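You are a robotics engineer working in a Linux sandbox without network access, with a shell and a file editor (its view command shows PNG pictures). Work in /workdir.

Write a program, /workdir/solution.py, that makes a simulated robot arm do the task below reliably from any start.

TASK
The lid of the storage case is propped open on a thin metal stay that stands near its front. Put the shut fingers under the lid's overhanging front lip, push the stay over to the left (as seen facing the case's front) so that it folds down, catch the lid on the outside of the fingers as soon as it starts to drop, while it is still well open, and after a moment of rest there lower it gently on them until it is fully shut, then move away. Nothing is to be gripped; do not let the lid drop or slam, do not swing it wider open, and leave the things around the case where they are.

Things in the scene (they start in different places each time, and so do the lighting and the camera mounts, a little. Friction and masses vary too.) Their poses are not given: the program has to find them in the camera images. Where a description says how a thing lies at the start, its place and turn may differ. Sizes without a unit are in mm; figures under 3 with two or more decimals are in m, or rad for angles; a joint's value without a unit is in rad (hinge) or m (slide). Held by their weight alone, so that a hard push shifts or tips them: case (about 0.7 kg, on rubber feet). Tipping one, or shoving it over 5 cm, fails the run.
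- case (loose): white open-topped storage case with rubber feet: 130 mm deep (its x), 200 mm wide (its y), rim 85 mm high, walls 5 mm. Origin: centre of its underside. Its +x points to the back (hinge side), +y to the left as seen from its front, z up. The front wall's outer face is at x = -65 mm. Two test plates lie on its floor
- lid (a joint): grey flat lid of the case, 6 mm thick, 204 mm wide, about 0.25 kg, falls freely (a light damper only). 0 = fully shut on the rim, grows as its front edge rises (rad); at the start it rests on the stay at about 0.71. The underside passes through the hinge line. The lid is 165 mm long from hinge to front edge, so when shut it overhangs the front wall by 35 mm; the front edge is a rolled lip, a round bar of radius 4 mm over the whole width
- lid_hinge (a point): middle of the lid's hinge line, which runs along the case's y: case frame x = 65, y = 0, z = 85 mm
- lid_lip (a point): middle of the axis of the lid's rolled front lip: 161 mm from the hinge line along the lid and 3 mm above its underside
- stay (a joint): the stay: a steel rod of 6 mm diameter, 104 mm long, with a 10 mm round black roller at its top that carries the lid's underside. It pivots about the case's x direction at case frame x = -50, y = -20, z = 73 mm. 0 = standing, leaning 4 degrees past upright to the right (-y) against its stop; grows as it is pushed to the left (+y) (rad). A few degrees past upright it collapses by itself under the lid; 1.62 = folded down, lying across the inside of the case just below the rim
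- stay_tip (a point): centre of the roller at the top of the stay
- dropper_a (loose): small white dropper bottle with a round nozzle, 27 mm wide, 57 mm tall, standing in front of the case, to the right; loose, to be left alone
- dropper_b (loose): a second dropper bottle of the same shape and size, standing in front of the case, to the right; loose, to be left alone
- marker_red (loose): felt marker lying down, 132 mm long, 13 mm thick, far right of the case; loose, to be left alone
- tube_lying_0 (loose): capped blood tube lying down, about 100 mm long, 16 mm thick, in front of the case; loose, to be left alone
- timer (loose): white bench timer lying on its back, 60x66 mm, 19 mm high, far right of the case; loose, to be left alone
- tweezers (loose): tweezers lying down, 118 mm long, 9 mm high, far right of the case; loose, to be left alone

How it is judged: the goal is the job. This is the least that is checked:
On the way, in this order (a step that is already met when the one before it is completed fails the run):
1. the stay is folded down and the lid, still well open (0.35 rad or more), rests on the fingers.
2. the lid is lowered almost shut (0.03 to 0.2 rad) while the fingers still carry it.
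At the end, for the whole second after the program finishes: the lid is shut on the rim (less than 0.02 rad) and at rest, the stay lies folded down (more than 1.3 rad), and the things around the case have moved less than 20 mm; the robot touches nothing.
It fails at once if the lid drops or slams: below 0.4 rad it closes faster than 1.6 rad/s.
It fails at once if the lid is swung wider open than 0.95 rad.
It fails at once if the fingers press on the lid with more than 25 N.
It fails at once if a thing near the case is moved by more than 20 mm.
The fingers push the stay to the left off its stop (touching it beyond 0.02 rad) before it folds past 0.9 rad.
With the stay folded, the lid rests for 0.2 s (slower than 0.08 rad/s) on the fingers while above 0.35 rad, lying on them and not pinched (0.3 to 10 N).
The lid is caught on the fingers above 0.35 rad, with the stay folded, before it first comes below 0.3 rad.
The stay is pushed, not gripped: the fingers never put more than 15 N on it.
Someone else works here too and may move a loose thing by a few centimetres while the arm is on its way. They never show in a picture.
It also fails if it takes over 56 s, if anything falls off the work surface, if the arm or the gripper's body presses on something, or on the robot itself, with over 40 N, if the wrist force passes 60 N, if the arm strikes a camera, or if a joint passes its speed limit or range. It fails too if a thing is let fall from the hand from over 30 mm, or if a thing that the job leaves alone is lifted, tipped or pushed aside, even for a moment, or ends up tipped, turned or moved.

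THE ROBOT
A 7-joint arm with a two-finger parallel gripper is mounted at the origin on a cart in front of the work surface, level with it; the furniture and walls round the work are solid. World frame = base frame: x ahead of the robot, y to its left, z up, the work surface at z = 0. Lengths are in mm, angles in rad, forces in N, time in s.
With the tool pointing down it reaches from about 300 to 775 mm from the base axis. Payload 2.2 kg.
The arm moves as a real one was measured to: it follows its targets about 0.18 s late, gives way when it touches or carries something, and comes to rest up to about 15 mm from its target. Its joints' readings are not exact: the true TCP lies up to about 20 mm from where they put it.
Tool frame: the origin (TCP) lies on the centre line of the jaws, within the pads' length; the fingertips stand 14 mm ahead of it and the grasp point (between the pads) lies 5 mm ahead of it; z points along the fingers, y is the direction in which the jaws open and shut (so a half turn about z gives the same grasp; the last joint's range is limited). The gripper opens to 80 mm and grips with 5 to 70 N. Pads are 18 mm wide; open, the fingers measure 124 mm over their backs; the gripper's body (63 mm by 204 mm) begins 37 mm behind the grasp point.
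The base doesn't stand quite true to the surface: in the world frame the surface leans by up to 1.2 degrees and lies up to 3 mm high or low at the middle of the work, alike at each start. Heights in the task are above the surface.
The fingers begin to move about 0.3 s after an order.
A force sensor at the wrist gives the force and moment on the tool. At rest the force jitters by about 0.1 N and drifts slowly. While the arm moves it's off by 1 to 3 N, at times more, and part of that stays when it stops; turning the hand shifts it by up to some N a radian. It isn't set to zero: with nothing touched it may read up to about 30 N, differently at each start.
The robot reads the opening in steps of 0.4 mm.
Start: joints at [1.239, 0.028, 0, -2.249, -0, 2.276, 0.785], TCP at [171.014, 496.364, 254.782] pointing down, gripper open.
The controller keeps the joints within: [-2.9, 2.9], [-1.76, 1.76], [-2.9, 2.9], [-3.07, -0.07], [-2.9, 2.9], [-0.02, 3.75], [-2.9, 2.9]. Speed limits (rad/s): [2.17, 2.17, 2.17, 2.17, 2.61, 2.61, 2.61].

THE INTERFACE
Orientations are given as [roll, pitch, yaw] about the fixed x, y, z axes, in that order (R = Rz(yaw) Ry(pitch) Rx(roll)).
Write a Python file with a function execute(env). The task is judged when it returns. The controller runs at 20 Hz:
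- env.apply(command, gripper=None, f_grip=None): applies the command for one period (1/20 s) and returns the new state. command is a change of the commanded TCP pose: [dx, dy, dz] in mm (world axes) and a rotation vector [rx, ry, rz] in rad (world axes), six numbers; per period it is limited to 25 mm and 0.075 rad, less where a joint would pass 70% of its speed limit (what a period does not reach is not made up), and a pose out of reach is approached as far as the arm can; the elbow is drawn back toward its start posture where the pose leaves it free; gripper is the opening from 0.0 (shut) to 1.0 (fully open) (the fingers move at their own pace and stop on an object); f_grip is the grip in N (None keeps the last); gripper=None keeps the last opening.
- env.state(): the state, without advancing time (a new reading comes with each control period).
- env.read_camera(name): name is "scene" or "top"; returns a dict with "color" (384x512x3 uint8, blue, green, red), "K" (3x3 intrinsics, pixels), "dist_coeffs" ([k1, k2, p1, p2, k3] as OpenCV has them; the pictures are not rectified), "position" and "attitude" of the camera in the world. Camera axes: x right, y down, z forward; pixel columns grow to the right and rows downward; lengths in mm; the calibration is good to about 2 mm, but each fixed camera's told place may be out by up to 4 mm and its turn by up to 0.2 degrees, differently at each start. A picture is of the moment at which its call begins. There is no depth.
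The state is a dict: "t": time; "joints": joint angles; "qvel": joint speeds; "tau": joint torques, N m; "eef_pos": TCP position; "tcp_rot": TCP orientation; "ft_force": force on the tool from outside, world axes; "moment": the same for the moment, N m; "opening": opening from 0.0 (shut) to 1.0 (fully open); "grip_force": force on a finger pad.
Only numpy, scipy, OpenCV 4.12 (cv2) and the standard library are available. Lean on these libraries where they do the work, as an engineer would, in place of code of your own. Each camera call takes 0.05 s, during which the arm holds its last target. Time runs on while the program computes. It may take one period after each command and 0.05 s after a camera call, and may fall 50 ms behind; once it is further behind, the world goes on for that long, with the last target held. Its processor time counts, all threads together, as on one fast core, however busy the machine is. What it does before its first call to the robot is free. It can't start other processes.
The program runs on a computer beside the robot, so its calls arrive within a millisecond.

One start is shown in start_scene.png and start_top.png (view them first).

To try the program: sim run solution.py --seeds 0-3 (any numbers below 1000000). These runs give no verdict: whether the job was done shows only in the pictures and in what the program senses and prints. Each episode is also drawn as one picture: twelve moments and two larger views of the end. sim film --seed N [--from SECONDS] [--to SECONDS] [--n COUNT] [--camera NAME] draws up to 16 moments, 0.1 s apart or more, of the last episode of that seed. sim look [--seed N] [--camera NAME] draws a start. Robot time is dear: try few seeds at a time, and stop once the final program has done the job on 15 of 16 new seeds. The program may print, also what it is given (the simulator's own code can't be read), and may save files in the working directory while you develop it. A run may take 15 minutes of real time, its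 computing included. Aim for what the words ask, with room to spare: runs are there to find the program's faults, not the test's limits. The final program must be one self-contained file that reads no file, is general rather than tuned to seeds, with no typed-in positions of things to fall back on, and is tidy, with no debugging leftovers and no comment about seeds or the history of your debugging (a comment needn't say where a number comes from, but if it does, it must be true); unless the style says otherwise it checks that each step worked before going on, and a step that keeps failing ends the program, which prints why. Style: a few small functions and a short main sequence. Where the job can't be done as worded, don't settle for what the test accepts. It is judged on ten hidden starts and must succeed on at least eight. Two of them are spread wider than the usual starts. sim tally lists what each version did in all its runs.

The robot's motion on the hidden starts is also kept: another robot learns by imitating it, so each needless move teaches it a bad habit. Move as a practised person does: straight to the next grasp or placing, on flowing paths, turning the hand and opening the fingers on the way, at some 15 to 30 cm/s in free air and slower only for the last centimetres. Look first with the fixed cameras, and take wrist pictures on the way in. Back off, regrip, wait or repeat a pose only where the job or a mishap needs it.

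View /workdir/start_scene.png

View /workdir/start_top.png

```bash
cd /workdir; ls -la; sim --help; sim run --help; sim look --help; sim film --help; nproc; python3 -c "import cv2,scipy,numpy;print(cv2.__version__,scipy.__version__,numpy.__version__)"
```

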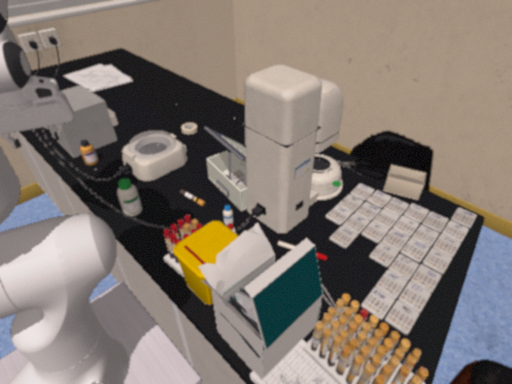

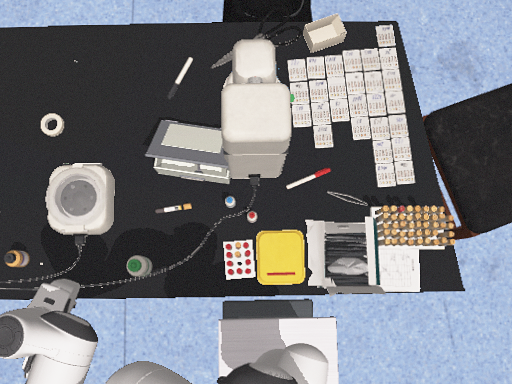

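```text
total 668
drwxr-xr-x  3 agent agent   4096 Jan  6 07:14 .
drwxr-xr-x 23 root  root    4096 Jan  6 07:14 ..
drwxr-xr-x  2 agent agent   4096 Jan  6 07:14 pics
-rw-r--r--  1 agent agent 315340 Jan  1  1970 start_scene.png
-rw-r--r--  1 agent agent 353807 Jan  1  1970 start_top.png
usage: sim [-h] {run,look,film,tally} ...

positional arguments:
  {run,look,film,tally}

options:
  -h, --help            show this help message and exit
usage: sim run [-h] [--seeds SEEDS] [--film] program

positional arguments:
  program

options:
  -h, --help     show this help message and exit
  --seeds SEEDS
  --film
usage: sim look [-h] [--seed SEED] [--camera CAMERA]

options:
  -h, --help       show this help message and exit
  --seed SEED
  --camera CAMERA
usage: sim film [-h] [--seed SEED] [--from START] [--to STOP] [--n N]
                [--camera CAMERA]

options:
  -h, --help       show this help message and exit
  --seed SEED
  --from START
  --to STOP
  --n N
  --camera CAMERA
4
4.12.0 1.16.1 2.3.5
```

```bash
cd /workdir; ls pics; for s in 0 1 2 3; do sim look --seed $s; done; sim look --seed 0 --camera top; ls -la pics; sim tally
```

```text
picture: /workdir/pics/look_1.png
picture: /workdir/pics/look_2.png
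picture: /workdir/pics/look_3.png
picture: /workdir/pics/look_4.png
picture: /workdir/pics/look_5.png
total 1596
drwxr-xr-x 2 agent agent   4096 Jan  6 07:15 .
drwxr-xr-x 3 agent agent   4096 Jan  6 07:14 ..
-rw-r--r-- 1 agent agent 311179 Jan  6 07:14 look_1.png
-rw-r--r-- 1 agent agent 316445 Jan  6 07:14 look_2.png
-rw-r--r-- 1 agent agent 319626 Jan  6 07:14 look_3.png
-rw-r--r-- 1 agent agent 317758 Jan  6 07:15 look_4.png
-rw-r--r-- 1 agent agent 350402 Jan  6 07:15 look_5.png
no runs yet
```

```bash
cd /workdir; mkdir -p data; cat > probe.py <<'E'
import pickle, numpy as np, time, os
def execute(env):
    s=env.state()
    d={'state':s}
    for c in ('scene','top'):
        d[c]=[env.read_camera(c) for _ in range(3)]
    n=len(os.listdir('/workdir/data'))
    name='/workdir/data/p_%d.pkl'%time.time_ns()
    pickle.dump(d,open(name,'wb'))
    print(name)
    print(s)
    for c in ('scene','top'):
        print(c,{k:v for k,v in d[c][0].items() if k!='color'})
E
sim run probe.py --seeds 0-7; ls data
```

```text
seed 0: ran (1.6 s)
  peaks (forces smoothed over 0.04 s; joint_speed as a share of its limit): {'wrist_N': 0.07, 'joint_speed': 0.0}
  printed:
    /workdir/data/p_1799219713213830659.pkl
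    {'t': 0.0, 'joints': array([ 1.23887680e+00,  2.67687363e-02,  1.27248337e-04, -2.24802134e+00,
           -3.79195797e-07,  2.27623044e+00,  7.85444098e-01]), 'qvel': array([-1.63716457e-03, -8.48361937e-05, -1.37745676e-03,  2.76200907e-04,
            8.04783287e-04,  2.21440815e-03,  8.31842713e-05]), 'tau': array([  0.09583574, -28.76251177,   0.17946153,  20.73295275,
             0.4741495 ,   2.22060521,   0.17353284]), 'eef_pos': array([171.12077912, 496.68145484, 255.54173671]), 'tcp_rot': array([-3.14158947e+00, -1.44036061e-03,  1.23895715e+00]), 'ft_force': array([ 2.53036237,  4.54551106, -7.59345517]), 'moment': array([ 0.11580076, -0.15195405, -0.05366888]), 'grip_force': 0.0, 'opening': 1.0000869565217392}
    scene {'K': array([[343.66284368,   0.        , 253.52183617],
           [  0.        , 343.66284368, 190.39528   ],
           [  0.        ,   0.        ,   1.        ]]), 'dist_coeffs': array([0.01088756, 0.        , 0.        , 0.        , 0.        ]), 'position': array([  50.46085599, -428.61465514,  709.97344941]), 'attitude': array([-2.29890085,  0.01383944, -0.75843365])}
    top {'K': array([[518.19010299,   0.        , 252.82520422],
           [  0.        , 518.19010299, 184.3529691 ],
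           [  0.        ,   0.        ,   1.        ]]), 'dist_coeffs': array([-0.06362745,  0.        ,  0.        ,  0.        ,  0.        ]), 'position': array([ 274.69965736,  100.476061  , 1423.10454063]), 'attitude': array([-2.95553234, -0.01784241, -1.56678721])}
seed 1: ran (1.6 s)
  peaks (forces smoothed over 0.04 s; joint_speed as a share of its limit): {'wrist_N': 0.07, 'joint_speed': 0.0}
  printed:
    /workdir/data/p_1799219713003558909.pkl
    {'t': 0.0, 'joints': array([ 1.23890510e+00,  2.67946686e-02,  8.77865324e-05, -2.24804951e+00,
            7.61418151e-06,  2.27630529e+00,  7.85388168e-01]), 'qvel': array([-0.00139487,  0.0005305 ,  0.00178374,  0.0017096 ,  0.00101277,
            0.00095671,  0.00055788]), 'tau': array([  0.10025615, -28.72961977,   0.19527391,  20.77210699,
             0.50344927,   2.23323805,   0.17301784]), 'eef_pos': array([171.12640968, 496.6820034 , 255.52248693]), 'tcp_rot': array([-3.14158451e+00, -1.46110793e-03,  1.23899675e+00]), 'ft_force': array([ 0.58908913, -4.55998777, -1.96418952]), 'moment': array([-0.04920779,  0.01021634, -0.05058836]), 'grip_force': 0.0, 'opening': 1.0000869565217392}
    scene {'K': array([[343.66284368,   0.        , 253.52183617],
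           [  0.        , 343.66284368, 190.39528   ],
           [  0.        ,   0.        ,   1.        ]]), 'dist_coeffs': array([0.01088756, 0.        , 0.        , 0.        , 0.        ]), 'position': array([  65.76728877, -410.7458404 ,  714.28267784]), 'attitude': array([-2.29076172, -0.00779567, -0.75522108])}
    top {'K': array([[518.19010299,   0.        , 252.82520422],
           [  0.        , 518.19010299, 184.3529691 ],
           [  0.        ,   0.        ,   1.        ]]), 'dist_coeffs': array([-0.06362745,  0.        ,  0.        ,  0.        ,  0.        ]), 'position': array([ 276.94908679,   88.98745059, 1420.38428654]), 'attitude': array([-2.97976379, -0.02026599, -1.58994776])}
seed 2: ran (1.6 s)
  peaks (forces smoothed over 0.04 s; joint_speed as a share of its limit): {'wrist_N': 0.07, 'joint_speed': 0.0}
  printed:
    /workdir/data/p_1799219713717412899.pkl
    {'t': 0.0, 'joints': array([ 1.23894318e+00,  2.67956371e-02,  1.05985614e-04, -2.24802398e+00,
           -2.31715921e-05,  2.27632799e+00,  7.85407026e-01]), 'qvel': array([ 1.05262696e-03,  1.19159280e-03,  9.87732841e-04, -9.31743477e-04,
            8.08228801e-04,  1.11279232e-04,  4.57026707e-05]), 'tau': array([  0.09524236, -28.75981089,   0.14611421,  20.73259397,
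             0.48316061,   2.22283755,   0.13795494]), 'eef_pos': array([171.10606239, 496.70442823, 255.53507198]), 'tcp_rot': array([ 3.14157785e+00, -1.50836798e-03,  1.23905413e+00]), 'ft_force': array([-0.1920303 , -1.55131769, -6.5768075 ]), 'moment': array([ 0.05479675,  0.09388088, -0.02472202]), 'grip_force': 0.0, 'opening': 1.0000869565217392}
    scene {'K': array([[343.66284368,   0.        , 253.52183617],
           [  0.        , 343.66284368, 190.39528   ],
           [  0.        ,   0.        ,   1.        ]]), 'dist_coeffs': array([0.01088756, 0.        , 0.        , 0.        , 0.        ]), 'position': array([  46.43812727, -430.36374642,  720.57711426]), 'attitude': array([-2.30431261, -0.01378722, -0.74787446])}
    top {'K': array([[518.19010299,   0.        , 252.82520422],
           [  0.        , 518.19010299, 184.3529691 ],
           [  0.        ,   0.        ,   1.        ]]), 'dist_coeffs': array([-0.06362745,  0.        ,  0.        ,  0.        ,  0.        ]), 'position': array([ 261.47108569,   82.82841984, 1447.11826311]), 'attitude': array([-2.96087528, -0.0077781 , -1.59949508])}
seed 3: ran (1.6 s)
  peaks (forces smoothed over 0.04 s; joint_speed as a share of its limit): {'wrist_N': 0.07, 'joint_speed': 0.0}
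  printed:
    /workdir/data/p_1799219712994267612.pkl
    {'t': 0.0, 'joints': array([ 1.23891574e+00,  2.67905457e-02,  7.77233661e-05, -2.24802720e+00,
            4.56980958e-05,  2.27629038e+00,  7.85415949e-01]), 'qvel': array([ 1.87739283e-04,  1.51860504e-03, -3.32209037e-04, -5.45961094e-04,
            5.48537502e-06, -1.30913643e-03, -1.70372017e-04]), 'tau': array([  0.12863631, -28.74576488,   0.16328676,  20.70255526,
             0.48230548,   2.24192889,   0.17988255]), 'eef_pos': array([171.12450749, 496.68898706, 255.53302856]), 'tcp_rot': array([-3.14155571e+00, -1.47263134e-03,  1.23894486e+00]), 'ft_force': array([2.21440539, 0.1452775 , 0.50794794]), 'moment': array([ 0.00369931, -0.03312746, -0.01789655]), 'grip_force': 0.0, 'opening': 1.0000869565217392}
    scene {'K': array([[343.66284368,   0.        , 253.52183617],
           [  0.        , 343.66284368, 190.39528   ],
           [  0.        ,   0.        ,   1.        ]]), 'dist_coeffs': array([0.01088756, 0.        , 0.        , 0.        , 0.        ]), 'position': array([  55.34084887, -419.07748227,  724.52267029]), 'attitude': array([-2.29230062, -0.03043794, -0.70796168])}
    top {'K': array([[518.19010299,   0.        , 252.82520422],
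           [  0.        , 518.19010299, 184.3529691 ],
           [  0.        ,   0.        ,   1.        ]]), 'dist_coeffs': array([-0.06362745,  0.        ,  0.        ,  0.        ,  0.        ]), 'position': array([ 276.9535289 ,   82.20638672, 1442.46412427]), 'attitude': array([-2.97286225, -0.00933649, -1.58320975])}
seed 4: ran (1.6 s)
  peaks (forces smoothed over 0.04 s; joint_speed as a share of its limit): {'wrist_N': 0.07, 'joint_speed': 0.0}
  printed:
    /workdir/data/p_1799219720162212729.pkl
    {'t': 0.0, 'joints': array([ 1.23891177e+00,  2.67958599e-02,  9.79952011e-05, -2.24800451e+00,
            1.35167922e-05,  2.27628845e+00,  7.85354544e-01]), 'qvel': array([-0.00045931, -0.00013441, -0.0007659 ,  0.00066697,  0.00064096,
           -0.00063289, -0.00017467]), 'tau': array([  0.10704622, -28.78643055,   0.15126696,  20.73862598,
             0.4673425 ,   2.2661392 ,   0.12998686]), 'eef_pos': array([171.12203025, 496.69837239, 255.53992275]), 'tcp_rot': array([-3.14157979e+00, -1.48807917e-03,  1.23904342e+00]), 'ft_force': array([-5.68600972, -0.61582266, -1.63931227]), 'moment': array([ 0.00696806,  0.17176904, -0.06113547]), 'grip_force': 0.0, 'opening': 1.0000869565217392}
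    scene {'K': array([[343.66284368,   0.        , 253.52183617],
           [  0.        , 343.66284368, 190.39528   ],
           [  0.        ,   0.        ,   1.        ]]), 'dist_coeffs': array([0.01088756, 0.        , 0.        , 0.        , 0.        ]), 'position': array([  62.04393135, -407.51342945,  734.10139155]), 'attitude': array([-2.3267749 , -0.01399243, -0.75839841])}
    top {'K': array([[518.19010299,   0.        , 252.82520422],
           [  0.        , 518.19010299, 184.3529691 ],
           [  0.        ,   0.        ,   1.        ]]), 'dist_coeffs': array([-0.06362745,  0.        ,  0.        ,  0.        ,  0.        ]), 'position': array([ 278.72870186,   87.44597033, 1417.87926742]), 'attitude': array([-2.95309252, -0.01874935, -1.60199101])}
seed 5: ran (1.6 s)
  peaks (forces smoothed over 0.04 s; joint_speed as a share of its limit): {'wrist_N': 0.07, 'joint_speed': 0.0}
  printed:
    /workdir/data/p_1799219720537857508.pkl
    {'t': 0.0, 'joints': array([ 1.23891787e+00,  2.67658560e-02,  9.06375331e-05, -2.24807035e+00,
            1.88921384e-05,  2.27625289e+00,  7.85345974e-01]), 'qvel': array([-0.00079294, -0.00086736,  0.00049863,  0.00025037,  0.00073583,
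           -0.00239074, -0.00113533]), 'tau': array([  0.12076539, -28.79441945,   0.181413  ,  20.68741527,
             0.46140706,   2.21466887,   0.18695557]), 'eef_pos': array([171.11214835, 496.66926961, 255.52394408]), 'tcp_rot': array([-3.14157590e+00, -1.41668783e-03,  1.23904726e+00]), 'ft_force': array([ 0.90794064, -5.29832134, -1.08379252]), 'moment': array([-0.30755334, -0.09712306,  0.22708224]), 'grip_force': 0.0, 'opening': 1.0000869565217392}
    scene {'K': array([[343.66284368,   0.        , 253.52183617],
           [  0.        , 343.66284368, 190.39528   ],
           [  0.        ,   0.        ,   1.        ]]), 'dist_coeffs': array([0.01088756, 0.        , 0.        , 0.        , 0.        ]), 'position': array([  56.40945401, -402.19006815,  711.6668836 ]), 'attitude': array([-2.26780678e+00, -9.38235649e-06, -7.79673638e-01])}
    top {'K': array([[518.19010299,   0.        , 252.82520422],
           [  0.        , 518.19010299, 184.3529691 ],
           [  0.        ,   0.        ,   1.        ]]), 'dist_coeffs': array([-0.06362745,  0.        ,  0.        ,  0.        ,  0.        ]), 'position': array([ 252.52320175,   88.44382713, 1447.2912983 ]), 'attitude': array([-2.9483877 , -0.01585725, -1.58906025])}
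seed 6: ran (1.6 s)
  peaks (forces smoothed over 0.04 s; joint_speed as a share of its limit): {'wrist_N': 0.07, 'joint_speed': 0.0}
  printed:
    /workdir/data/p_1799219720836014561.pkl
    {'t': 0.0, 'joints': array([ 1.23887426e+00,  2.67612084e-02,  8.96154847e-05, -2.24803934e+00,
           -3.25753493e-05,  2.27632310e+00,  7.85394932e-01]), 'qvel': array([ 1.28982151e-04, -2.64121242e-04, -5.33969961e-04,  7.89531100e-04,
            3.42721846e-04, -7.34117274e-04, -1.77555468e-05]), 'tau': array([  0.13494024, -28.73132422,   0.18086525,  20.73885326,
             0.44687292,   2.23969755,   0.15005329]), 'eef_pos': array([171.14792727, 496.68541135, 255.54605721]), 'tcp_rot': array([ 3.14157022e+00, -1.52255723e-03,  1.23898704e+00]), 'ft_force': array([-2.24151065,  6.14981691,  0.6583085 ]), 'moment': array([0.16247516, 0.05440647, 0.04626467]), 'grip_force': 0.0, 'opening': 1.0000869565217392}
    scene {'K': array([[343.66284368,   0.        , 253.52183617],
           [  0.        , 343.66284368, 190.39528   ],
           [  0.        ,   0.        ,   1.        ]]), 'dist_coeffs': array([0.01088756, 0.        , 0.        , 0.        , 0.        ]), 'position': array([  67.71958854, -402.03649424,  735.20032262]), 'attitude': array([-2.30592262,  0.00446598, -0.7664397 ])}
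    top {'K': array([[518.19010299,   0.        , 252.82520422],
           [  0.        , 518.19010299, 184.3529691 ],
           [  0.        ,   0.        ,   1.        ]]), 'dist_coeffs': array([-0.06362745,  0.        ,  0.        ,  0.        ,  0.        ]), 'position': array([ 261.18758465,   69.2150102 , 1447.05245222]), 'attitude': array([-2.96506188, -0.0135039 , -1.5479828 ])}
seed 7: ran (1.6 s)
  peaks (forces smoothed over 0.04 s; joint_speed as a share of its limit): {'wrist_N': 0.07, 'joint_speed': 0.0}
  printed:
    /workdir/data/p_1799219721506383471.pkl
    {'t': 0.0, 'joints': array([ 1.23888463e+00,  2.67968250e-02,  8.35863857e-05, -2.24808122e+00,
            1.37448987e-05,  2.27626206e+00,  7.85393445e-01]), 'qvel': array([ 9.47573176e-05,  7.46819786e-04,  1.35449965e-03, -6.73389313e-04,
            6.16059098e-04,  3.47240580e-04, -7.95144929e-04]), 'tau': array([  0.16332686, -28.7826184 ,   0.12616077,  20.76929134,
             0.46492409,   2.18524296,   0.17595034]), 'eef_pos': array([171.13110496, 496.65769582, 255.50376435]), 'tcp_rot': array([-3.14157994e+00, -1.38401495e-03,  1.23896283e+00]), 'ft_force': array([ 1.31236525, -4.30019562,  0.43836003]), 'moment': array([-0.09756957, -0.02570145,  0.01313702]), 'grip_force': 0.0, 'opening': 1.0000869565217392}
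    scene {'K': array([[343.66284368,   0.        , 253.52183617],
           [  0.        , 343.66284368, 190.39528   ],
           [  0.        ,   0.        ,   1.        ]]), 'dist_coeffs': array([0.01088756, 0.        , 0.        , 0.        , 0.        ]), 'position': array([  37.06544834, -423.62552637,  708.11023438]), 'attitude': array([-2.26192647e+00,  4.70595370e-04, -7.93863237e-01])}
    top {'K': array([[518.19010299,   0.        , 252.82520422],
           [  0.        , 518.19010299, 184.3529691 ],
           [  0.        ,   0.        ,   1.        ]]), 'dist_coeffs': array([-0.06362745,  0.        ,  0.        ,  0.        ,  0.        ]), 'position': array([ 278.77138413,   98.91068817, 1416.43482033]), 'attitude': array([-2.97338579, -0.04014835, -1.58724396])}
8 run
p_1799219712994267612.pkl
p_1799219713003558909.pkl
p_1799219713213830659.pkl
p_1799219713717412899.pkl
p_1799219720162212729.pkl
p_1799219720537857508.pkl
p_1799219720836014561.pkl
p_1799219721506383471.pkl
```

```bash
cd /workdir/data; mv p_1799219713213830659.pkl s0.pkl; mv p_1799219713003558909.pkl s1.pkl; mv p_1799219713717412899.pkl s2.pkl; mv p_1799219712994267612.pkl s3.pkl; mv p_1799219720162212729.pkl s4.pkl; mv p_1799219720537857508.pkl s5.pkl; mv p_1799219720836014561.pkl s6.pkl; mv p_1799219721506383471.pkl s7.pkl; cd ..
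cat > v1.py <<'E'
import pickle,cv2,numpy as np
T=[];S=[]
for i in range(8):
    d=pickle.load(open(f'data/s{i}.pkl','rb'))
    t=d['top'][0]['color'][70:260,110:310]
    s=d['scene'][0]['color'][90:260,160:330]
    T.append(cv2.resize(t,None,fx=2.5,fy=2.5,interpolation=cv2.INTER_CUBIC))
    S.append(cv2.resize(s,None,fx=3,fy=3,interpolation=cv2.INTER_CUBIC))
    print(np.std(d['top'][0]['color'].astype(float)-d['top'][1]['color']),np.std(d['scene'][0]['color'].astype(float)-d['scene'][1]['color']))
cv2.imwrite('t.png',np.vstack([np.hstack(T[:4]),np.hstack(T[4:])]))
cv2.imwrite('s.png',np.vstack([np.hstack(S[:4]),np.hstack(S[4:])]))
E
python3 v1.py
```

View /workdir/t.png

View /workdir/s.png

```text
3.2985731232449345 2.1673250631983394
3.3612057882375552 2.3916632738913592
3.424255888452777 2.37240091981384
3.374712159835622 2.4214613921448063
3.507305805234156 2.224394509516043
3.4853053020951976 2.3279544359845397
3.1879948283425454 2.1845364598073855
3.431434705859819 2.1946296088880897
```

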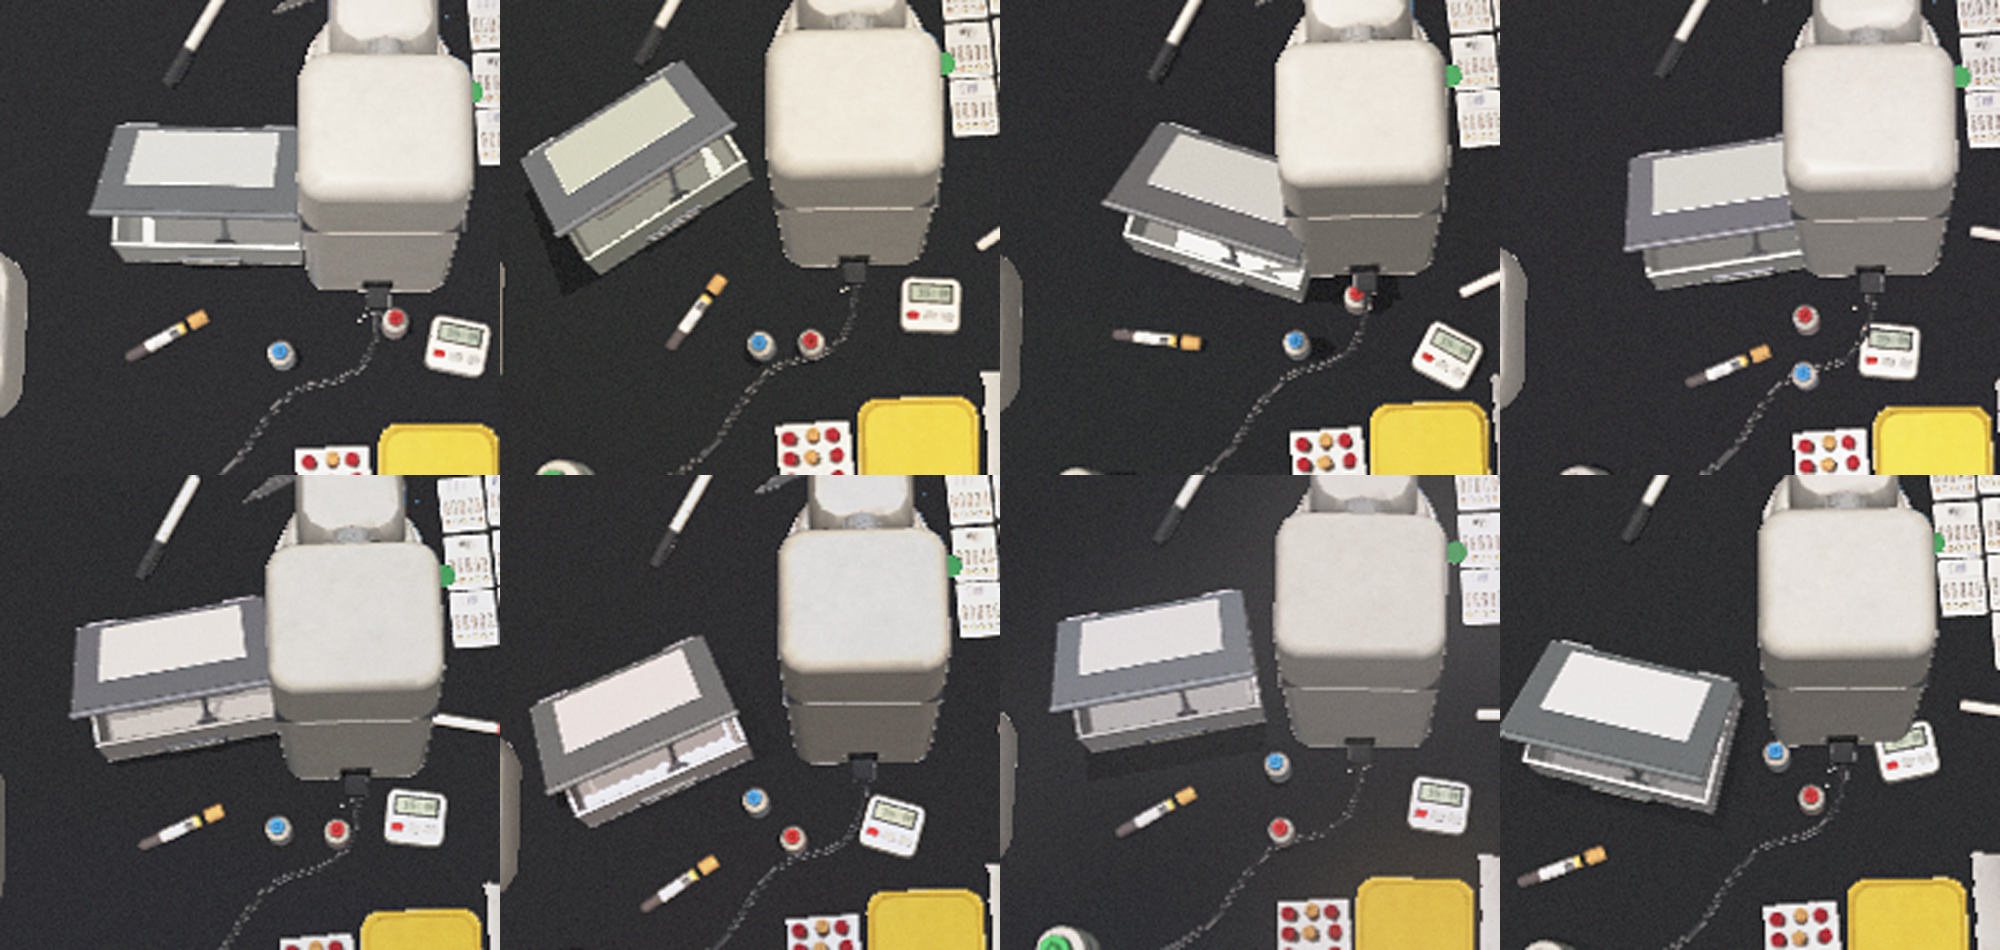

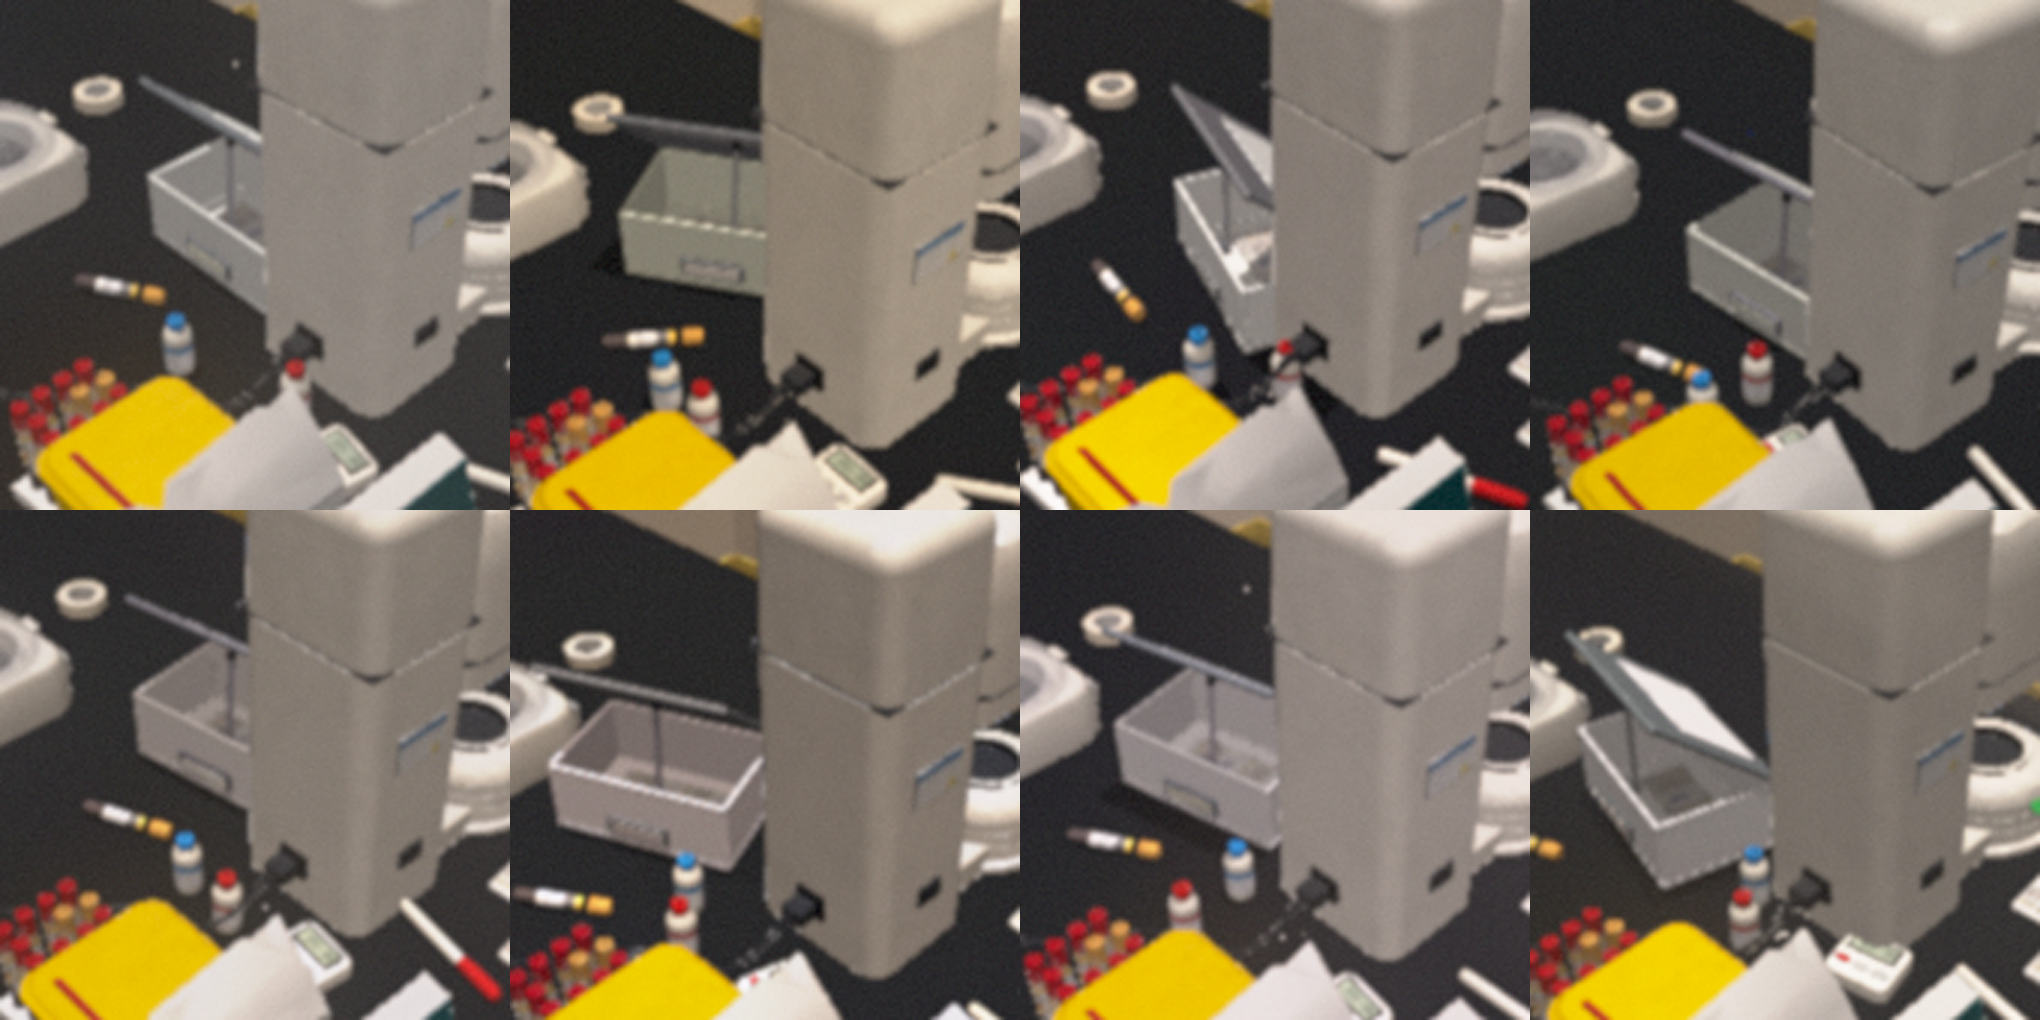

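```bash
cd /workdir; cat > v2.py <<'E'
import pickle,cv2,numpy as np,sys
def show(i,c,x0,x1,y0,y1,k,name):
    d=pickle.load(open(f'data/s{i}.pkl','rb'))
    im=np.mean([f['color'] for f in d[c]],0).astype(np.uint8)
    t=cv2.resize(im[y0:y1,x0:x1],None,fx=k,fy=k,interpolation=cv2.INTER_CUBIC)
    for x in range((x0//10+1)*10,x1,10):
        cv2.line(t,(int((x-x0+.5)*k),0),(int((x-x0+.5)*k),8),(0,255,255),1); cv2.putText(t,str(x),(int((x-x0)*k)-10,20),0,.35,(0,255,255))
    for y in range((y0//10+1)*10,y1,10):
        cv2.line(t,(0,int((y-y0+.5)*k)),(8,int((y-y0+.5)*k)),(0,255,255),1); cv2.putText(t,str(y),(10,int((y-y0+.5)*k)+4),0,.35,(0,255,255))
    cv2.imwrite(name,t)
show(5,'top',100,320,30,290,5,'t.png')
show(5,'scene',100,350,50,310,5,'s.png')
E
python3 v2.py
```

View /workdir/t.png

View /workdir/s.png

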